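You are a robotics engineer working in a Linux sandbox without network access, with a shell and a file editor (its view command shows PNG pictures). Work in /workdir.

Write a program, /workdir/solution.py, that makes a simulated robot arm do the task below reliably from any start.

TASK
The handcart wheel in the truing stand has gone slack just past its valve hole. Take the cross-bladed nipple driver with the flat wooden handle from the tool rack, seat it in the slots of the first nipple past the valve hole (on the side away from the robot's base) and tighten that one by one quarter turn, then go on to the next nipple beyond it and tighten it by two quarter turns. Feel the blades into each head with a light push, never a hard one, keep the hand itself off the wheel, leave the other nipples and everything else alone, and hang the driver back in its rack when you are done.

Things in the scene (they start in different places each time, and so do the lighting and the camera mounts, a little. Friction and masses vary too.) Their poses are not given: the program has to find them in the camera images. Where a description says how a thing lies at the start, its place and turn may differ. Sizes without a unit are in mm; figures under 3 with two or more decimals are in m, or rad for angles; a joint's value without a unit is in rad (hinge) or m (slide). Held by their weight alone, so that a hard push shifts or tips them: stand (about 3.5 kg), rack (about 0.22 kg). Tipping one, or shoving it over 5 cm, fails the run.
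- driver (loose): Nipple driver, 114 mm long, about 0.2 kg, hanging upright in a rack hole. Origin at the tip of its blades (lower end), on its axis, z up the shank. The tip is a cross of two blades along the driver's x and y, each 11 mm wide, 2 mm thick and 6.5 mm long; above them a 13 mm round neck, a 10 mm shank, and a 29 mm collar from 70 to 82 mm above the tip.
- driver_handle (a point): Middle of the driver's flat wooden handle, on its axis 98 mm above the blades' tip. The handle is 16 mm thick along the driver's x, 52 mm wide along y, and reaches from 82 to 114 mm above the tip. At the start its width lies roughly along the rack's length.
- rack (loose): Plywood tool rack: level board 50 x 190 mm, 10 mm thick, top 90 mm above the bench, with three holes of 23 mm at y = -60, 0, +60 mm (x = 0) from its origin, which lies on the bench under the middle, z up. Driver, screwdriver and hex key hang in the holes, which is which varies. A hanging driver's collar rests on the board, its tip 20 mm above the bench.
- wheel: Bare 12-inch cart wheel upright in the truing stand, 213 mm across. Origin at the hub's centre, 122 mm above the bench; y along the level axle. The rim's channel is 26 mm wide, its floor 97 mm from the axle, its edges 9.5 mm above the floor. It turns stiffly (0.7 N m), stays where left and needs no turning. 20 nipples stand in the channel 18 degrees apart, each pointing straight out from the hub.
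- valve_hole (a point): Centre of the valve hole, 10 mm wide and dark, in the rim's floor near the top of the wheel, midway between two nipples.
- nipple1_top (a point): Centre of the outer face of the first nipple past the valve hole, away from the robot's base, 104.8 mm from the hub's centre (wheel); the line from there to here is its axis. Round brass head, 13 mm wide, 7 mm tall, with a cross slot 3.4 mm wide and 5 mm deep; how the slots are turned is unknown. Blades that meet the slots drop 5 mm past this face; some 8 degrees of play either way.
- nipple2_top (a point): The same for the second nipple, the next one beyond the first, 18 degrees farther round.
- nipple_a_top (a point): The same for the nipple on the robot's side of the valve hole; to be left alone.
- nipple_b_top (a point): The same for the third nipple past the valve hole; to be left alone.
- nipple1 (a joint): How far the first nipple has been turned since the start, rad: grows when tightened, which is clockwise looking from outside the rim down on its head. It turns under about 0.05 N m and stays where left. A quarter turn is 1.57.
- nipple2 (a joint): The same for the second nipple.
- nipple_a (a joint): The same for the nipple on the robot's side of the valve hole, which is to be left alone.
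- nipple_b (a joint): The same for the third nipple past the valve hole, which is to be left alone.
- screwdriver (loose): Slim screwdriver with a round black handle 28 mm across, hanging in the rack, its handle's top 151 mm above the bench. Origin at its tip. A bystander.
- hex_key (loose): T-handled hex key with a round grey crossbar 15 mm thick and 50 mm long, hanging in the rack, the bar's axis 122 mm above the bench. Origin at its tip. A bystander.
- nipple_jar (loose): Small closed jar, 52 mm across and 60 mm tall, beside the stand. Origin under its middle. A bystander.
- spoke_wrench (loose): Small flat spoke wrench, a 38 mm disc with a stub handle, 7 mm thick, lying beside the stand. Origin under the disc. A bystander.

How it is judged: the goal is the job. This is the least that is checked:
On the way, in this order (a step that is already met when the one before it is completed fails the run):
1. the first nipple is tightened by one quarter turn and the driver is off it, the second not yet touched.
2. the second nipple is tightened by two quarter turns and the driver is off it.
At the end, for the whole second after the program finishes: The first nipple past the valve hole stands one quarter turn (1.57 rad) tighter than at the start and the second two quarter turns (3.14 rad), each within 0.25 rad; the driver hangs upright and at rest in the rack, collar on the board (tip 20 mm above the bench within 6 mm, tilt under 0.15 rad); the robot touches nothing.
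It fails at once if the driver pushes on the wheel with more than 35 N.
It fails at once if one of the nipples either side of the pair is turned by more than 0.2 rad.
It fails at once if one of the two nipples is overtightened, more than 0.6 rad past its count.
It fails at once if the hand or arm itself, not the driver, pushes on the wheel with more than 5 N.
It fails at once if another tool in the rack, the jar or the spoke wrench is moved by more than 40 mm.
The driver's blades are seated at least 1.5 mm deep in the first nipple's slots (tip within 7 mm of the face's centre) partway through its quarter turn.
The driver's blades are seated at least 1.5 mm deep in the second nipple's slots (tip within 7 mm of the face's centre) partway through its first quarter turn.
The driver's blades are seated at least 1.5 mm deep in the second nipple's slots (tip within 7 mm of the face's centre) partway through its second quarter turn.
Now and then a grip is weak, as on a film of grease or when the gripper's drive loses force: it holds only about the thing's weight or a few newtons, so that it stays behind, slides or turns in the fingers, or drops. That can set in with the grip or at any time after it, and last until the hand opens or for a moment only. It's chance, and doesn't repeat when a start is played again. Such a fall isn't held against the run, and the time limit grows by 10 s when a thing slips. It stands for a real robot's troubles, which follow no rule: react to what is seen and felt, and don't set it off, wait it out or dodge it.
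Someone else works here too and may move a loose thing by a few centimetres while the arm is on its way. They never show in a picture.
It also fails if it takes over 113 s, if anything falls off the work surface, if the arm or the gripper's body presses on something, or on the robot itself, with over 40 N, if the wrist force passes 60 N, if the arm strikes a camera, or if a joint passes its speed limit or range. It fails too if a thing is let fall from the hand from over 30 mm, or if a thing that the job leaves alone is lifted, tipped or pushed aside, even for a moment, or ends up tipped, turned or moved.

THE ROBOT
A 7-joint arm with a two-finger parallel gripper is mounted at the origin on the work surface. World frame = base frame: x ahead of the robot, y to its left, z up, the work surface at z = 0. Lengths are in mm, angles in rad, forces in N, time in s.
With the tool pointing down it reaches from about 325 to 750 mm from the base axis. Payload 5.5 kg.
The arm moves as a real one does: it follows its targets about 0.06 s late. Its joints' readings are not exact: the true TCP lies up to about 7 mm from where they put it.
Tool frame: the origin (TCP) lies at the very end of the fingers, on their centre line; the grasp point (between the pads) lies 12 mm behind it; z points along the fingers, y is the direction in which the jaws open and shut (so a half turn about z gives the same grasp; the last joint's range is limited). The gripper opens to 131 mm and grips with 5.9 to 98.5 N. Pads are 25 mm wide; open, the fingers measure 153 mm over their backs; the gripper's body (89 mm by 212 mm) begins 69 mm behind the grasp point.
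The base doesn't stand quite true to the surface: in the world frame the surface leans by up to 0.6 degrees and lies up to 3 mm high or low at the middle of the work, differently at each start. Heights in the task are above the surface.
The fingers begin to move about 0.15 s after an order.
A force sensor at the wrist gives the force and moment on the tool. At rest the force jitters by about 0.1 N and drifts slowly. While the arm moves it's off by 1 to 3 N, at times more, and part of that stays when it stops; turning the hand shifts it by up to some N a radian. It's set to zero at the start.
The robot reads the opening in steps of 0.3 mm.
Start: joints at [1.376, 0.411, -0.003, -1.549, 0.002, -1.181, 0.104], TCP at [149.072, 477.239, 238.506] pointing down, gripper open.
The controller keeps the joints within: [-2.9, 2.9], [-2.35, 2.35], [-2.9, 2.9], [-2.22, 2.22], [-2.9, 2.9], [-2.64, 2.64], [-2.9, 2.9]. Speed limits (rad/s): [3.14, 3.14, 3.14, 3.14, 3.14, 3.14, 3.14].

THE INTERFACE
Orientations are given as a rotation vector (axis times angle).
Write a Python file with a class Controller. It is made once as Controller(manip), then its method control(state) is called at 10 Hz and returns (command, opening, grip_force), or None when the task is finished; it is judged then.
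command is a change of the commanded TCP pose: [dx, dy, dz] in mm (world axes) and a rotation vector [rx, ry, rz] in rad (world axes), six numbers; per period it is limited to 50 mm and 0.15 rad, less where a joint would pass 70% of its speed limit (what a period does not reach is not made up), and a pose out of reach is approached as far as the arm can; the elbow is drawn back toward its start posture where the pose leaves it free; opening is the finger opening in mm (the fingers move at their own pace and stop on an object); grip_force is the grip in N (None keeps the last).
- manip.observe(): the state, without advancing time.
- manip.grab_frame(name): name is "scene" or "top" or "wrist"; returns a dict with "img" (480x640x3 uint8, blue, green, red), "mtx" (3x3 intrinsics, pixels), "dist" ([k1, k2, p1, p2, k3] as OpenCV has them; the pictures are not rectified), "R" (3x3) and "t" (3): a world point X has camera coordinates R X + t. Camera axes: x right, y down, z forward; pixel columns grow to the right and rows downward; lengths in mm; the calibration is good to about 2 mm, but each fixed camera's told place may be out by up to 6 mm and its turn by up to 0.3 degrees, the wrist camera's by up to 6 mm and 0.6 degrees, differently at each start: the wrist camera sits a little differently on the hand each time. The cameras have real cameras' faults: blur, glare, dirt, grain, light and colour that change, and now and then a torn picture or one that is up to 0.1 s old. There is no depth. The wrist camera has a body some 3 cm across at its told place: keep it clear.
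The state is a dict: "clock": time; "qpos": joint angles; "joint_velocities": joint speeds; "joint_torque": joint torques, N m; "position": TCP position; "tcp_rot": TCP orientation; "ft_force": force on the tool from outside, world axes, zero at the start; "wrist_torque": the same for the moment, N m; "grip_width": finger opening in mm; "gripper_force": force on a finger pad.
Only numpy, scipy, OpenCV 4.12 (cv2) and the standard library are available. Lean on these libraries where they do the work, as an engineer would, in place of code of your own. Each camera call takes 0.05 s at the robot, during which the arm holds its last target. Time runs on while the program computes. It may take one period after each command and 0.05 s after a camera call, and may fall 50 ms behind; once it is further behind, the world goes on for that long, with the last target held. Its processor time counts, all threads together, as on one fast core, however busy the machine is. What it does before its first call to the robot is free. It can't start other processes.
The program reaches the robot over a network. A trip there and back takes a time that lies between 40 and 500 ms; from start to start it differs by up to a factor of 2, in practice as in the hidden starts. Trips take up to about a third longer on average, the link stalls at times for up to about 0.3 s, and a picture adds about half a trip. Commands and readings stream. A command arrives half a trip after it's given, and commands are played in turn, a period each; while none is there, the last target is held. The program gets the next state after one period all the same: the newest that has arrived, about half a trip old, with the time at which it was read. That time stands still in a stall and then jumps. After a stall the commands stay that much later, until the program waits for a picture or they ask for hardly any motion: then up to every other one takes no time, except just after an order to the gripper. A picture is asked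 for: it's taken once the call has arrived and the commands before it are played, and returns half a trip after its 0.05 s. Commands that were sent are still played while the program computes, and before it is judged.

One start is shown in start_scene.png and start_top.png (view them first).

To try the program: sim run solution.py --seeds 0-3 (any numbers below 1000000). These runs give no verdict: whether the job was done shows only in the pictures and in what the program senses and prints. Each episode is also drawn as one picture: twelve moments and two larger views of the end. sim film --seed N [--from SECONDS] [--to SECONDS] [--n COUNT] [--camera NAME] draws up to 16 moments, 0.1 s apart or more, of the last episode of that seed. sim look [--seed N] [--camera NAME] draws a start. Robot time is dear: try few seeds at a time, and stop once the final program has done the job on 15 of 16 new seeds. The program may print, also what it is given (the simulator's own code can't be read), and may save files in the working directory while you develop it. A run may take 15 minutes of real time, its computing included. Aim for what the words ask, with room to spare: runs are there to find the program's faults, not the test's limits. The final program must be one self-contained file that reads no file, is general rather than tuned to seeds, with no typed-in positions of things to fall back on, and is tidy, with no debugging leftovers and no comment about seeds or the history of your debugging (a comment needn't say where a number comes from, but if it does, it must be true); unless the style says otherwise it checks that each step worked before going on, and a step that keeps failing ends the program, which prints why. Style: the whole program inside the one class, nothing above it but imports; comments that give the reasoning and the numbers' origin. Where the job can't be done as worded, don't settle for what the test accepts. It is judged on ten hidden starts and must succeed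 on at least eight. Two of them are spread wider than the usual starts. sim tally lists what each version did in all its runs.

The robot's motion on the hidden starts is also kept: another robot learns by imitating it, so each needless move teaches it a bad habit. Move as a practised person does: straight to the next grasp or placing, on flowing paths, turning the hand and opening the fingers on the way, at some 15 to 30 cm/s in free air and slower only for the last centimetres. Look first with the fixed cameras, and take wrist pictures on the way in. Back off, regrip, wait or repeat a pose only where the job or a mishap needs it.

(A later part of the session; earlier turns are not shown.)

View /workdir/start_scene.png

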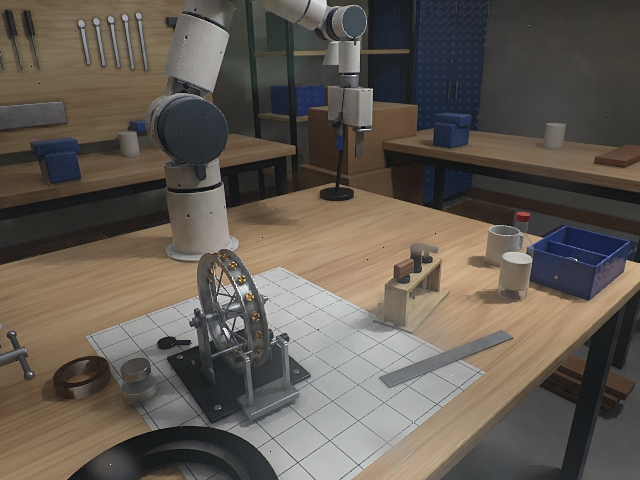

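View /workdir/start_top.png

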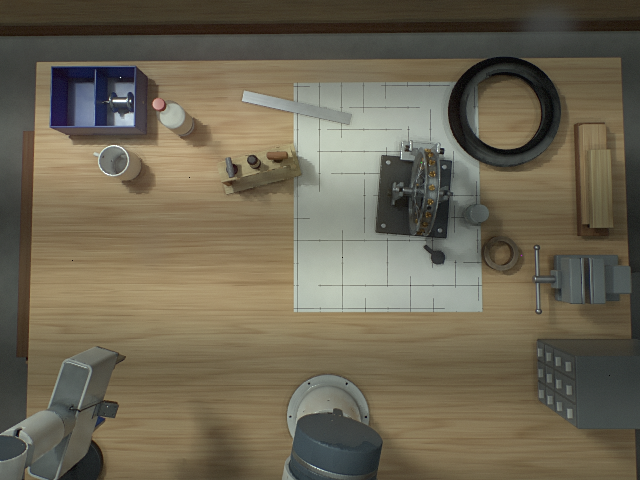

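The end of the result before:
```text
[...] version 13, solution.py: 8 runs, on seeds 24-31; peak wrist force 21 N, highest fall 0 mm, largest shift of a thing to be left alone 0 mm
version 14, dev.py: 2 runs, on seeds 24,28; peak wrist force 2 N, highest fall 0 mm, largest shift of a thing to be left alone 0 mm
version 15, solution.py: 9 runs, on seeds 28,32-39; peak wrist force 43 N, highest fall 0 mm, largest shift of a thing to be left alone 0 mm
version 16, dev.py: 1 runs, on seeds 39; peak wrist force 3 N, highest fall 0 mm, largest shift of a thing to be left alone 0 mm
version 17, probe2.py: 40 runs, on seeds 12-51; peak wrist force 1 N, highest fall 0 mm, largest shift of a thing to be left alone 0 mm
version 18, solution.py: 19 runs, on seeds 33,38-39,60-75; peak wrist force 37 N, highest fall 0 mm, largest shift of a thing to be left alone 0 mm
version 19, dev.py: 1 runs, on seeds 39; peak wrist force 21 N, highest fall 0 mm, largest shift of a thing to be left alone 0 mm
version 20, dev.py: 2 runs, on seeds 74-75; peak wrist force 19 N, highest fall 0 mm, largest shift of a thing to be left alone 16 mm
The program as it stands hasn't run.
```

```bash
cd /workdir && sed -n 305,620p solution.py
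```

```bash
cd /workdir && sed -n 620,898p solution.py
```

```bash
cd /workdir && python3 mkdev.py && sim run dev.py --seeds 75,28,25
```

```text
        start = np.clip(joint - anew * np.pi / 2, -2.5 + np.pi / 4, 2.6 - np.pi / 4 - max(angle, 0) - self.LOST_MOTION)
        axis, spin = self.nipple_frame(k)[:, 2], self.spin_for_slots(k, self.spin + joint - start)
        goal = self.on_wheel(k, self.FACE + 13) - 15 * self.hand_frame(axis, spin)[:, 0]
        yield from self.move(goal, axis, spin, speed=120)
        return (yield from self.read_nipple(k, 4))

    def height(self, k):
        """The tip's height above the nipple's face, by the arm's readings."""
        return (self.read_tip() - self.on_wheel(k)) @ self.nipple_frame(k)[:, 2]

    def lower_face(self, k, depth):
        """Touch has shown the face to be this much lower than thought; it stays on its line of sight."""
        self.wheel[:3] -= depth * self.sight

    def seat(self, k):
        """Lowers the blades until they touch, and tells what: the slots' "floor", the "face", or "unsure".

        A wall felt on the way down proves that the blades are inside. Without that the depth
        decides, and a deep touch is left for the twist in the turn to confirm.
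        """
        axis, spin, centre = self.nipple_frame(k)[:, 2], self.spin_for_slots(k, self.spin), self.on_wheel(k)
        # Pictures give the nipple's distance only to a few mm. Coming down the line of sight, the
        # tip meets the centre of the face wherever on that line it is.
        self.sight = self.hand_for(centre, axis, spin) @ (self.mount[1] - self.tip)
        self.sight /= self.sight @ axis
        # The first face may be 4 mm nearer than it looks; touching it places the second to about 1 mm.
        clearance = 2.0 if self.finished else 3.5
        height, trim, waited, idle, inside = clearance + 4.5, np.zeros(3), 0, [], False
        yield from self.move(centre + height * self.sight, axis, spin, speed=80)
        while height > -self.SLOT - 7:
            if len(idle) < 9:
                idle.append(self.read_load())
                self.zero = np.median(idle[-5:], axis=0)
            push, side, _ = self.felt(axis)
            if push > (2.5 if inside else 1.8):
                break
            # That line is 18 degrees off the axis, so in the slots it soon meets a wall.
            if not inside and len(idle) == 9 and np.linalg.norm(side) > 0.6 + 0.5 * abs(push):
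                inside = True
                trim += 0.4 * (self.sight - axis) / np.linalg.norm(self.sight - axis)
            if self.fresh and inside:
                trim += 0.04 * side + 0.2 * (self.sight - axis)
                height -= 0.2
            elif self.fresh:
                # The joints' friction leaves the tip up to 2 mm off its target; the readings show that.
                error = centre + self.height(k) * self.sight - self.read_tip()
                trim += 0.1 * np.clip(error, -1.5, 1.5) * (len(idle) > 3)
                if abs(height - clearance) < 0.5 and np.linalg.norm(error) > 0.4 and waited < 15:
                    waited += 1
                else:
                    # At 2 mm/s the link's delay and the arm's 10 N/mm add up to a push of 10 N or so.
                    height -= 0.3 if height > clearance + 2 else 0.2
            yield self.put(centre + height * self.sight + trim, axis, spin)
        else:
            self.say(f"nipple {k + 1}: nothing under the blades")
            return None
        height = self.height(k)
        contact = "floor" if inside else "face" if height > -2 else "unsure"
        self.say(f"nipple {k + 1}: touch at {height:.1f} mm, {contact}")
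        self.lower_face(k, -height - self.SLOT * (contact != "face"))
        return contact

    def feel_for_slots(self, k):
        """Slides the blades on the face in a widening spiral, under a light push, until they drop in."""
        axis = self.nipple_frame(k)[:, 2]
        plane = self.hand_frame(axis, self.spin)[:, :2]
        start, spin, phase, radius = self.at.copy(), self.spin, 0.0, 0.0
        for _ in range(150):
            (push, side, _), depth = self.felt(axis), -self.height(k)
            if depth > 3 and push > 2.5:
                self.lower_face(k, depth - self.SLOT)
                self.say(f"nipple {k + 1}: the blades have dropped in")
                return "floor"
            if depth > self.SLOT + 3 or radius > 4 or push > 25:
                break
            if self.fresh:
                if push < 3.5:
                    start -= 0.2 * axis
                else:
                    phase += 0.3 * (depth < 1.5)
                if depth > 1.5:
                    start += 0.04 * side
            radius = 0.75 * np.sqrt(phase)
            yield self.put(start + plane @ [np.cos(phase), np.sin(phase)] * radius, axis, spin)
        self.say(f"nipple {k + 1}: slots not found")
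        self.lower_face(k, -self.SLOT)      # perhaps they were in them all along; the next try will tell
        return None

    def turn(self, k, angle):
        """Turns the nipple clockwise by this angle, and tells whether it was felt to follow."""
        axis, start, spin, before = self.nipple_frame(k)[:, 2], self.at.copy(), self.spin, self.turned[k]
        sweep, hand = angle + np.sign(angle) * self.LOST_MOTION, self.read_hand()
        # Every joint that reverses shifts the tip by its friction, up to 3 mm in all. So the hand
        # turns about its own axis, nearly by the last joint alone; the slots allow for the 4 degrees
        # of skew. It eases off the floor by little, because the tip may also jump 2 mm outward.
        give, ease, twists, follows = np.zeros(3), 0.5, [], None
        for share in self.ramp(abs(sweep) / 0.7, 3):
            (push, side, twist), depth = self.felt(axis), -self.height(k)
            if self.fresh:
                give += 0.03 * side - 0.02 * give
                if push > 6:
                    ease = min(ease + 0.15, 4)
                elif depth < 3.5 and push < 2:
                    ease -= 0.2
            # Past the play, a nipple that follows resists with 0.05 N m; bare blades feel a fifth of that.
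            swept = Rotation.from_matrix(self.read_hand() @ hand.T).magnitude()
            twists.append((swept, twist * np.sign(angle)))
            if follows is None and swept > 0.55:
                at, felt = np.array(twists).T
                follows = felt[at > 0.3].mean() - felt[at < 0.08].mean() > 0.02
                if not follows:
                    self.turned[k] = (before + self.turned[k]) / 2      # leaves the picture free to say either
                    self.say(f"nipple {k + 1} does not follow the blades")
                    return False
            if follows and depth < 0.7:
                self.say(f"nipple {k + 1}: the blades have ridden out")
                break
            self.turned[k] = before + np.sign(angle) * max(share * abs(sweep) - self.LOST_MOTION, 0)
            yield self.put(start + give + ease * axis, axis, spin - share * sweep)
        return True

    def withdraw(self, k):
        """Straight out of the slots, then aside far enough for the camera to see the head."""
        axis = self.nipple_frame(k)[:, 2]
        clear = self.at + 22 * axis
        goal = self.on_wheel(k, self.FACE + 20) - 14 * self.hand_frame(axis, self.spin)[:, 0]
        yield from self.move(goal, axis, self.spin, via=[clear, clear], speed=70)

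    def hang_driver(self, slid=0.0):
        """Hangs the driver in its hole; it may have slid out of the fingers by up to slid mm."""
        spin = self.spin_at_rack()
        for _ in range(4):
            goal = self.over_hole(spin)
            far = np.linalg.norm(goal[:2] - self.at[:2]) > 60
            bend = np.r_[0.9 * goal[:2] + 0.1 * self.at[:2], self.at[2] + 45]
            yield from self.move(goal, self.upright(spin), spin, via=[bend] if far else [])
            frame = yield from self.look()
            hole, seen = self.find_hole(frame, self.home + self.COLLAR * self.UP)
            if not seen:
                continue
            self.home[:2] = hole[:2]
            if self.skew != self.SKEW or not self.has_swung(frame):
                self.measure_tip(frame)
            # The neck has 5 mm to spare in the hole and a fast arm strays by 3, so blades and neck
            # enter it steered by the readings. At 8 mm/s, with half a second's delay and the arm's
            # 10 N/mm, a miss would push with some 40 N, short of the wrist's limit of 60.
            above, board = self.home + 135 * self.UP, self.home + self.COLLAR * self.UP
            yield from self.move(board + (9 + slid) * self.UP, self.upright(spin), spin, via=[above], speed=180)
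            if not (yield from self.feel_down(self.COLLAR - 12, 0.8, 3.5, aim=self.COLLAR + 4 + slid)):
                break
            self.say("the blades have met the board")
        else:
            raise self.Stop("the driver cannot be brought into the rack's free hole")
        # Let go while pressed on the board, the driver may be flicked over, its collar's edge into
        # the hole. It lands within 1 mm of the height it was gripped at, so it is let go just above
        # that: the readings are 1.5 mm behind. One that has slid lands sooner, and is eased off again.
        yield from self.move(np.r_[self.at[:2], self.home[2] + 6 + slid], self.upright(spin), spin, speed=150)
        step = 0.45 if slid else 0.3
        if (yield from self.feel_down(-3, step, 2.5, aim=4 + slid, enough=1.2 + 5 * step)):
            yield from self.move(self.at + 7 * step * self.UP, self.upright(spin), spin)
        yield from self.let_go()
        yield from self.see_that_it_hangs()

    def feel_down(self, until, step, limit, aim, enough=-np.inf):
        """Lowers the tip by step per period, and tells whether a push above limit stopped it.

        Heights are above home. It passes aim only once the readings have it within 1.5 mm of the
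        hole's axis, and ends when the order has come to until or the readings to enough.
        """
        at, idle, waited = self.at.copy(), [], 0
        while at[2] > self.home[2] + until and self.read_tip()[2] > self.home[2] + enough:
            # The sensor is zeroed once the late readings show the slow motion too.
            caught_up = self.read_tip()[2] - at[2] < 4 + 6 * step
            if len(idle) < 3:
                idle += [self.read_load()] * int(caught_up)
                self.zero = np.median(idle, axis=0) if idle else self.read_load()
            if self.felt(self.UP)[0] > limit:
                return True
            error = (self.home - self.read_tip()) * [1, 1, 0]
            if self.fresh and caught_up:
                at += 0.12 * np.clip(error, -3, 3)
            on_axis = caught_up and np.linalg.norm(error) < 1.5
            if not on_axis and waited < 20 and 0 <= at[2] - self.home[2] - aim < step:
                waited += 1
            elif self.fresh:
                at[2] -= step
            yield self.put(at.copy(), self.upright(self.spin), self.spin)
        return False

    def let_go(self):
        """Opens the fingers and leaves upward."""
        self.holding, self.weak, self.opening = False, None, self.CLEAR_OPENING
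        for _ in range(20):
            yield from self.wait(1)
            if self.state["grip_width"] > 22:
                break
        self.skew = self.SKEW
        self.tip_is(self.GRIP_TIP)
        goal = self.over_rack(self.spin)
        up = np.r_[self.at[:2], max(self.at[2], goal[2] - 30)]
        yield from self.move(goal, self.upright(self.spin), self.spin, via=[up], speed=200)

    def see_that_it_hangs(self):
        """Checks that the driver hangs upright in its hole, and sets it straight if it leans."""
        for _ in range(4):
            frame = yield from self.look(2)
            handle, seen = self.spot_handle(frame, self.home, self.spin)
            if not seen:
                continue
            collar, lean = self.fit_collar(frame, handle)
            # Upright, the lean measures 0.3 to 1.6 mm, the camera being off the hand's middle.
            if abs(lean - 1) < 1.35:
                return
            # The closing jaws right it sideways. Its collar is then put over the hole's middle to fall flat.
            self.say("the driver leans in the rack")
            self.opening, ahead = self.CLEAR_OPENING + 14, self.level(self.spin)
            yield from self.grip(self.spin)
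            shift = np.clip((self.home - collar) @ ahead, -4, 4) * ahead
            yield from self.move(self.home + 4 * self.UP + shift, self.upright(self.spin), self.spin)
            yield from self.wait(2)
            yield from self.let_go()
        raise self.Stop("the driver does not hang upright in the rack")

    def recover(self):
        """Gets the driver back into the rack, the one place where it can be gripped afresh."""
        self.weak = None
        if self.holding:
            if np.linalg.norm(self.at - self.wheel[:3]) < self.FACE + 30:
                yield from self.move(self.at + 30 * self.axis, self.axis, self.spin, speed=100)
            yield from self.hang_driver(slid=22)    # a little more, and it would have left the pads
        elif np.linalg.norm(self.at[:2] - self.home[:2]) < 15:
            yield from self.let_go()
            yield from self.see_that_it_hangs()
        else:
            raise self.Stop("the driver has been dropped away from the rack")

    # ------------------------------------------------------------------ motion and touch

    @staticmethod
    def near(angle, to, period):
        return to + (angle - to + period / 2) % period - period / 2

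    @staticmethod
    def level(yaw):
        return np.array([np.cos(yaw), np.sin(yaw), 0.0])

    def hand_frame(self, axis, spin):
        """The tool's axes for a pose. Pointing down, spin is the yaw of the handle's width."""
        swing = Rotation.from_quat(np.r_[np.cross(self.UP, axis), np.linalg.norm(axis) + axis[2]])
        return (swing * Rotation.from_euler("xz", [np.pi, spin])).as_matrix()

    def upright(self, spin):
        """The hand's axis that holds the driver upright."""
        return np.cos(self.skew) * self.UP + np.sin(self.skew) * self.level(spin)

    def spin_towards(self, axis, direction):
        x, y, _ = direction @ self.hand_frame(axis, 0.0)
        return -np.arctan2(y, x)

    def spin_at_rack(self):
        """Of the two ways round the handle, the nearer one that keeps the last joint in range."""
        bearing = np.arctan2(self.home[1], self.home[0])
        spins = self.near(self.rack_yaw, self.spin, np.pi) + np.array([0, -np.pi, np.pi, -2 * np.pi, 2 * np.pi])
        return min(spins[np.abs(bearing - spins + 0.15) < 2.5], key=lambda s: abs(s - self.spin))

    def hand_for(self, at, axis, spin):
        """The hand's orientation for this driver pose, leant toward the base if the arm is too short."""
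        hand = self.hand_frame(axis, spin)
        pivot = np.cross(at, self.UP)
        pivot /= np.linalg.norm(pivot)
        leans = np.linspace(0.5, 0, 26)
        wrists = at + Rotation.from_rotvec(leans[:, None] * pivot).apply(hand[:, 2] * (self.WRIST - self.tip[2]))
        lean = np.interp(self.STRETCH, np.linalg.norm(wrists - self.SHOULDER, axis=1), leans)
        return Rotation.from_rotvec(lean * pivot).as_matrix() @ hand

    def put(self, at, axis, spin):
        """The command that takes the driver to this pose."""
        self.watch_grip()
        self.at, self.axis, self.spin = at, axis, spin
        hand = self.hand_for(at, axis, spin)
        tcp = at - hand @ self.tip
        command = np.r_[tcp - self.tcp, Rotation.from_matrix(hand @ self.hand.T).as_rotvec()]
        self.tcp, self.hand = tcp, hand
        return command

    def watch_grip(self):
        """Fingers well inside the handle's 16 mm are empty. Weak readings are counted for the next look."""
        if self.holding and self.state["grip_width"] < 12:
            self.holding = False
            raise self.Slip("the fingers are empty")
        if self.weak is not None and self.fresh and self.state["gripper_force"] < 0.3 * self.GRIP_FORCE:
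            self.weak += 1

    def tip_is(self, tip):
        """A new belief about the tip's place in the hand; the hand itself stays put."""
        self.tip = np.array(tip)
        self.at = self.tcp + self.hand @ self.tip

    @staticmethod
    def ramp(seconds, ease):
        """Shares of a move that would take this long at full speed, easing in and out over some periods."""
        n = int(np.ceil(10 * seconds)) + ease
        speed = np.minimum(1, np.minimum(np.arange(1, n + 1), np.arange(n, 0, -1)) / (ease + 1))
        shares = np.cumsum(speed * speed * (3 - 2 * speed))
        return shares / shares[-1]

    def move(self, to, axis, spin, via=(), speed=280):
        """One flowing move along the Bezier curve drawn toward the via points."""
        curve, u = np.array([[self.at, *via, to]]), np.linspace(0, 1, 200)[:, None, None]
        while curve.shape[1] > 1:
            curve = curve[:, :-1] * (1 - u) + curve[:, 1:] * u
        curve = curve[:, 0]
        way = np.r_[0, np.cumsum(np.linalg.norm(np.diff(curve, axis=0), axis=1))]
        axis0, spin0 = self.axis, self.spin
        seconds = max(way[-1] / speed, abs(spin - spin0) / 1.3, np.linalg.norm(axis - axis0) / 0.35)
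        for share in self.ramp(seconds, 5 if seconds > 0.4 else 3):
```

```text
        for share in self.ramp(seconds, 5 if seconds > 0.4 else 3):
            at = np.array([np.interp(share * way[-1], way, c) for c in curve.T])
            yield self.put(at, axis0 + share * (axis - axis0), spin0 + share * (spin - spin0))

    def wait(self, periods):
        for _ in range(periods):
            self.watch_grip()
            yield np.zeros(6)

    def look(self, settle=3):
        """A wrist picture with the camera's true pose. It may be 0.1 s old, so the arm settles first."""
        yield from self.wait(settle)
        # A slide along the driver's axis hardly shows in a picture, so a grip that has been weak
        # is not trusted again. Here the driver is clear of everything and can be taken back.
        if self.weak:
            raise self.Slip("the grip has been weak")
        frame = self.manip.grab_frame("wrist")
        hand = frame["R"].T @ self.told_mount[0]
        tcp = self.eye(frame) - hand @ self.told_mount[1]
        # Commands are increments, so an error in their sum would stay. Friction explains up to 2 mm.
        if np.linalg.norm(tcp - self.tcp) > 2.5:
            self.tcp = tcp
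            self.tip_is(self.tip)
        if Rotation.from_matrix(hand @ self.hand.T).magnitude() > 0.015:
            self.hand = hand
        R = self.mount[0] @ hand.T
        return dict(frame, R=R, t=-R @ (tcp + hand @ self.mount[1]), hand=hand, tcp=tcp)

    def read_hand(self):
        return Rotation.from_rotvec(self.state["tcp_rot"]).as_matrix()

    def read_tip(self):
        return self.state["position"] + self.read_hand() @ self.tip

    def read_load(self):
        return np.r_[self.state["ft_force"], self.state["wrist_torque"]]

    def felt(self, axis):
        """Push along the axis, side force and clockwise twist (N m) at the tip, since the last zeroing.

        The side force comes from the moment, which is far quieter than the force reading. Their
        ratio in contact puts the tip 0.33 m from the sensor.
        """
        load, hand = self.read_load() - self.zero, self.read_hand()
        moment = load[3:] - np.cross(hand[:, :2] @ self.tip[:2] / 1000, load[:3])
        side = np.cross(moment, hand[:, 2]) / 0.33
        push = load[:3] @ axis
        side += (load[:3] @ hand[:, 2]) * hand[:, 2]
        return push, side - (side @ axis) * axis, -moment @ hand[:, 2]

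    # ------------------------------------------------------------------ camera geometry

    @staticmethod
    def project(frame, points):
        """cv2.projectPoints without its Jacobian, which is too slow for whole plan views."""
        points = np.asarray(points, float)
        x, y, z = (points.reshape(-1, 3) @ frame["R"].T + frame["t"]).T
        x, y = x / z, y / z
        k1, k2, p1, p2, k3 = np.ravel(frame["dist"])
        r2 = x * x + y * y
        gain = 1 + r2 * (k1 + r2 * (k2 + r2 * k3))
        u = x * gain + 2 * p1 * x * y + p2 * (r2 + 2 * x * x)
        v = y * gain + 2 * p2 * x * y + p1 * (r2 + 2 * y * y)
        pixels = np.c_[u, v] * np.diag(frame["mtx"])[:2] + frame["mtx"][:2, 2]
        return pixels.reshape(points.shape[:-1] + (2,))

    @staticmethod
    def eye(frame):
        return -frame["R"].T @ frame["t"]

    def at_height(self, frame, pixels, z):
        flat = cv2.undistortPoints(np.asarray(pixels, float).reshape(-1, 1, 2), frame["mtx"], frame["dist"])[:, 0]
        rays, eye = np.c_[flat, np.ones(len(flat))] @ frame["R"], self.eye(frame)
        return eye + rays * (z - eye[2]) / rays[:, 2:]

    def plan_view(self, frame, image, xs, ys, z):
        """The image laid out on the level plane at height z; rows run along x."""
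        x, y = np.meshgrid(xs, ys, indexing="ij")
        pixels = self.project(frame, np.dstack([x, y, np.full(x.shape, float(z))]))
        return cv2.remap(image, pixels.astype(np.float32), None, cv2.INTER_LINEAR, borderMode=cv2.BORDER_REPLICATE)

    @staticmethod
    def log_colours(frame, blur):
        """Blue, green and red as logarithms, whose differences do not depend on the light."""
        return np.log(cv2.GaussianBlur(frame["img"].astype(np.float32), (0, 0), blur) + 12).transpose(2, 0, 1)

    @staticmethod
    def sample(image, pixels):
        return ndimage.map_coordinates(image, [pixels[..., 1], pixels[..., 0]], order=1, mode="nearest")

    @staticmethod
    def peak(values):
        """The index of the maximum, refined by a parabola."""
        i = int(np.clip(np.argmax(values), 1, len(values) - 2))
        a, b, c = values[i - 1:i + 2]
        return i + float(np.clip(0.5 * (a - c) / min(a - 2 * b + c, -1e-12), -1, 1))

    def slopes(self, image, points, normals, reach):
        """The image's slope along each normal, every quarter pixel from -reach to reach."""
        steps = np.arange(-reach, reach + 0.1, 0.25)[:, None, None]
        sideways = np.arange(-1, 2)[:, None] * (normals @ [[0, 1], [-1, 0]])[:, None, None]
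        profiles = self.sample(image, points[:, None, None] + steps * normals[:, None, None] + sideways).mean(2)
        return 4 * ndimage.gaussian_filter1d(profiles, 2.5, axis=1, order=1, mode="nearest")

    def edges(self, slopes, points, normals):
        offsets = np.array([self.peak(s) for s in slopes]) - (slopes.shape[1] - 1) / 2
        return points + 0.25 * offsets[:, None] * normals

    def calibrate(self, frame, state):
        """Corrects the told camera mount until the pads' corners are where the picture has them."""
        hand = Rotation.from_rotvec(state["tcp_rot"]).as_matrix()
        turn, place = frame["R"] @ hand, hand.T @ (self.eye(frame) - state["position"])
        green = np.log(frame["img"][..., 1].astype(np.float32) + 40)

        def view(x):
            R = Rotation.from_rotvec([0, 0, x[3]]).as_matrix() @ turn
            return dict(frame, R=R, t=-R @ (place + x[:3]))

        def edge(points, direction):
            # The dark pad ends where it gets brighter fastest; 22 pixels cover the mount's error.
            slope = self.slopes(green, points, np.tile(direction, (len(points), 1)), 22).mean(0)
            return direction * (0.25 * self.peak(slope) - 22)

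        # The blue part of a pad measures 23 mm across in the pictures.
        corners = np.array([[11.5, -0.5, 0], [11.5, 0.5, 0]]) * [1, state["grip_width"], 1]
        seen = []
        for corner in corners:
            inward = np.array([-np.sign(corner[1]), 0.0])
            near, far = self.project(view(np.zeros(4)), [corner, corner - [23, 0, 0]])
            along = (far - near) / np.linalg.norm(far - near)
            near = near + edge(near + np.arange(18, 30, 3)[:, None] * along, inward)
            seen.append(near + edge(near[None] - 3 * inward, -along))
        x = least_squares(lambda x: (self.project(view(x), corners) - seen).ravel(), np.zeros(4)).x
        self.told_mount, self.mount = (turn, place), (view(x)["R"], place + x[:3])
        return np.abs(x[:3]).max() < 10 and abs(x[3]) < 0.02

    # ------------------------------------------------------------------ seeing the rack and the driver

    @staticmethod
    def contrast(image, inside, around):
        """At every cell, how much the image's mean under one mask exceeds that under the other."""
        kernel = inside / inside.sum() - around / around.sum()
        return np.clip(cv2.filter2D(image, -1, kernel.astype(np.float32)), 0, None)

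    def bar_contrast(self, image, cells, yaw, length, width):
        along = np.abs(cells[0] * np.cos(yaw) + cells[1] * np.sin(yaw)) - length / 2
        across = np.abs(cells[1] * np.cos(yaw) - cells[0] * np.sin(yaw)) - width / 2
        outside = np.maximum(along, across)
        return self.contrast(image, outside < -2, (outside > 3) & (outside < 11))

    def handle_score(self, red, black, cells, yaw):
        """0 to 1: a reddish bar with the dark collar showing on both sides of it."""
        along = np.abs(cells[0] * np.cos(yaw) + cells[1] * np.sin(yaw))
        across = np.abs(cells[1] * np.cos(yaw) - cells[0] * np.sin(yaw))
        radius = np.hypot(along, across)
        board = (radius > 19) & (along < 26) & (across > 10) & (across < 23)
        collar = self.contrast(black, (radius < 14.5) & (across > 8), board)
        return np.tanh(self.bar_contrast(red, cells, yaw, 52, 16) / 0.15) * np.tanh(collar / 0.25)

    def find_driver(self, frame, side_frame):
        """The best row of three within reach: red handle, black disc and grey crossbar, in any order."""
        b, g, r = self.log_colours(frame, 0.7)
        step = 2.5
        xs, ys = np.arange(150, 850, step), np.arange(-650, 650, step)
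        cells = np.mgrid[-16:17, -16:17] * step
        radius, reach = np.hypot(*cells), np.hypot(xs[:, None], ys)
        red, grey, collars, knob = (self.plan_view(frame, image, xs, ys, z)
                                    for image, z in ((r - g, 128), (b - r, 122), (-r, 104), (-r, 138)))
        # Haze may leave the rack fainter than clutter elsewhere, so contrast counts relative to
        # that of the 6 cm around.
        rough = [image - cv2.GaussianBlur(image, (0, 0), 60 / step) for image in (red, grey, collars, knob)]
        red, grey, collars, knob = rough * (0.25 / np.sqrt(cv2.GaussianBlur(rough[2] ** 2, (0, 0), 60 / step) + 0.01))
        # The side camera should see red at the handle's height too, though something may hide it.
        b, g, r = self.log_colours(side_frame, 0.6)
        spots = cv2.dilate(cv2.GaussianBlur(r - g, (0, 0), 2) - cv2.GaussianBlur(r - g, (0, 0), 6), np.ones((5, 5)))
        spots = np.clip(self.plan_view(side_frame, spots, xs, ys, self.HANGING + self.HANDLE), 0, None)
        likely = (0.3 + 0.7 * np.tanh(spots / 0.05)) * ((reach > 280) & (reach < 800))
        screwdriver = self.contrast(knob, radius < 11, (radius > 20) & (radius < 30))
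        screwdriver = cv2.dilate(np.tanh(screwdriver / 0.6), None)
        found = []
        for yaw in np.radians(np.arange(0, 180, 10)):
            handle = self.handle_score(red, collars, cells, yaw) * likely
            key = cv2.dilate(np.tanh(self.bar_contrast(grey, cells, yaw + np.pi / 2, 46, 15) / 0.25), None)
            pitch = 60 / step * self.level(yaw)[:2]
            for own, first, second in itertools.permutations((-1, 0, 1)):
                score = handle
                for other, hole in ((screwdriver, first), (key, second)):
                    score = score * np.roll(other, np.round((own - hole) * pitch).astype(int), (0, 1))
                i, j = np.unravel_index(score.argmax(), score.shape)
                found.append((score[i, j], xs[i], ys[j], yaw))
        score, x, y, yaw = max(found)
        return np.array([x, y, self.HANGING]), yaw, score > 0.07

    def spot_handle(self, frame, guess, yaw):
        """The handle's middle and yaw in one wrist picture, within 10 cm of a guess."""
        b, g, r = self.log_colours(frame, 1.0)
        step, height = 1.5, guess[2] + self.HANDLE
        xs, ys = guess[:2, None] + np.arange(-100, 100, step)
        cells = np.mgrid[-26:27, -26:27] * step
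        red = self.plan_view(frame, r - g, xs, ys, height + 6)
        black = self.plan_view(frame, -r, xs, ys, height - 18)
        # In warm light a finger and its dark pad look much like handle and collar. So the fingers
        # are masked, with the gripper's body behind them and the picture's border.
        free = np.pad(np.ones_like(r[10:-10, 10:-10]), 10)
        finger = np.array([[11, -5, 6], [11, 12, 6], [11, 22, -30], [11, -5, -30]]) + [0, self.CLEAR_OPENING / 2, 0]
        for side in (-1, 1):
            outline = self.project(frame, (finger * [1, side, 1]) @ frame["hand"].T + frame["tcp"]).astype(np.int32)
            cv2.fillPoly(free, [outline], 0)
            free[outline[:, 1].max():] = 0
        free = self.plan_view(frame, cv2.erode(free, np.ones((13, 13))), xs, ys, height)
        yaws = yaw + np.radians(np.arange(-42, 43, 6))
        # It may have been moved by a few centimetres. As far off as the next tool, which looks red
        # too in warm light, it has to be much clearer.
        free *= np.where(np.hypot(xs[:, None] - guess[0], ys - guess[1]) < 42, 1, 0.6)
        scores = free * [self.handle_score(red, black, cells, y) for y in yaws]
        k, i, j = np.unravel_index(scores.argmax(), scores.shape)
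        # Lens flare brings the score down from 0.9 to 0.25; that will do where the handle is expected.
        expected = np.hypot(xs[i] - guess[0], ys[j] - guess[1]) < 20
        return np.array([xs[i], ys[j], height, yaws[k]]), scores.max() > (0.12 if expected else 0.3)

    def handle_sides(self, frame, pose):
        """Pixels and outward normals along the two long edges of the handle's silhouette."""
        box = Rotation.from_euler("z", pose[3]).as_matrix()
        eye = box.T @ (self.eye(frame) - pose[:3])
        bevel = 4.0     # its edges look rounded to about this radius
        side = np.repeat([-1, 1], 12)
        upper = np.where(side * eye[1] < 8, 1, -1)
        core = np.c_[np.tile(np.linspace(-17, 17, 12), 2), side * (8 - bevel), upper * (16 - bevel)]
        out = np.cross(core - eye, [1, 0, 0])
        out *= (side * np.sign(out[:, 1]) / np.linalg.norm(out, axis=1))[:, None]
        on, off = (self.project(frame, (core + r * out) @ box.T + pose[:3]) for r in (bevel, bevel + 1))
        return on, (off - on) / np.linalg.norm(off - on, axis=1, keepdims=True)

    def fit_handle(self, views, yaw, height, doubt):
        """Refines the spotted handle from its long edges, and tells whether the views agree on it.

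        Yaw and height are guesses, the height good to about doubt mm. The handle's ends are often
        lost in shadow, so lengthwise it stays where it was spotted in the last view.
        """
        def pose(view, x):
            frame, spotted = view
            middle = self.at_height(frame, self.project(frame, spotted[:3]), x[1])[0]
            return np.r_[middle + x[0] * self.level(yaw + np.pi / 2), x[2]]

        def misfit(x, view, outlines):
            # In dim light the rounded edges fade and the handle looks thinner, by x[3] pixels.
            rows = [((self.handle_sides(f, pose(view, x))[0] - seen) * n).sum(1) - x[3] for f, seen, n in outlines]
            return np.concatenate(rows + [[(x[1] - height) / doubt, x[3] / 10]])

        def solve(x, view, outlines):
            return least_squares(misfit, x, args=(view, outlines), loss="soft_l1", f_scale=0.7, x_scale=[1, 3, 0.03, 1])

        outlines = []
        for view in views:
            b, g, r = self.log_colours(view[0], 0.5)
            x = np.array([0, height, yaw, 0])
            for reach in (10, 7, 5):
                points, normals = self.handle_sides(view[0], pose(view, x))
                light, red = (self.slopes(image, points, normals, reach) for image in (r, r - g))
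                outline = (view[0], self.edges(0.3 * np.abs(light) - red, points, normals), normals)
                x = solve(x, view, [outline]).x
            outlines.append(outline)
        fit = solve(x, views[-1], outlines)
        handle, first = pose(views[-1], fit.x), pose(views[0], fit.x)
        apart = np.linalg.norm(handle[:2] - first[:2])
        # Good fits come out 0 to 7 mm below the nominal height. Too low would put the fingers on the collar.
        return handle, apart < 8 and -9 < handle[2] - height < 6 and np.median(np.abs(fit.fun)) < 1.7

    def fit_collar(self, frame, handle):
        """The middle of the hanging driver's collar, and how far the spotted handle lies to the left of it."""
        step, height = 0.7, self.home[2] + self.COLLAR + 8
        xs, ys = handle[:2, None] + np.arange(-35, 35, step)
        cells = np.mgrid[-29:30, -29:30] * step
        left = self.level(self.spin + np.pi / 2)
        radius, beside = np.hypot(*cells), np.abs(cells[0] * left[0] + cells[1] * left[1]) > 9
        black = self.plan_view(frame, -self.log_colours(frame, 0.8)[2], xs, ys, height)
        score = self.contrast(black, beside & (radius > 10) & (radius < 14.5), beside & (radius > 15.5) & (radius < 20))
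        score *= np.hypot(xs[:, None] - handle[0], ys - handle[1]) < 14
        i, j = np.unravel_index(score.argmax(), score.shape)
```

```text
seed 75: ran (57.86 s, 1.46 s of it while the program computed)
  peaks (forces smoothed over 0.04 s; joint_speed as a share of its limit): {'wrist_N': 18.95, 'joint_speed': 0.48}
  printed:
    key 5446
      9.3 s  holding the driver
     23.6 s  nipple 1: touch at -6.8 mm, floor
     27.7 s  nipple 1 stands 1.57 rad tighter, by picture
     38.1 s  nipple 2: touch at -4.3 mm, floor
     44.4 s  nipple 2 stands 3.19 rad tighter, by picture
     55.9 s  done
seed 28: ran (52.13 s, 1.4 s of it while the program computed)
  peaks (forces smoothed over 0.04 s; joint_speed as a share of its limit): {'wrist_N': 15.95, 'joint_speed': 0.28}
  printed:
    key 420
      8.3 s  holding the driver
     17.6 s  nipple 1: touch at 0.5 mm, face
     19.8 s  nipple 1: the blades have dropped in
     23.9 s  nipple 1 stands 1.55 rad tighter, by picture
     33.4 s  nipple 2: touch at -4.8 mm, floor
     39.8 s  nipple 2 stands 3.12 rad tighter, by picture
     50.4 s  done
seed 25: ran (60.58 s, 1.64 s of it while the program computed)
  peaks (forces smoothed over 0.04 s; joint_speed as a share of its limit): {'wrist_N': 17.46, 'joint_speed': 0.39}
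  printed:
    key 7590
      8.9 s  holding the driver
     20.0 s  nipple 1: touch at -4.0 mm, floor
     24.1 s  nipple 1 stands 1.56 rad tighter, by picture
     34.2 s  nipple 2: touch at -4.9 mm, unsure
     40.5 s  nipple 2 stands 3.11 rad tighter, by picture
     50.2 s  the driver leans in the rack
     54.6 s  the driver leans in the rack
     58.8 s  done
seed 25 drawn, picture: /workdir/pics/film_143_25.png
seed 28 drawn, picture: /workdir/pics/film_143_28.png
seed 75 drawn, picture: /workdir/pics/film_143_75.png
3 run
```

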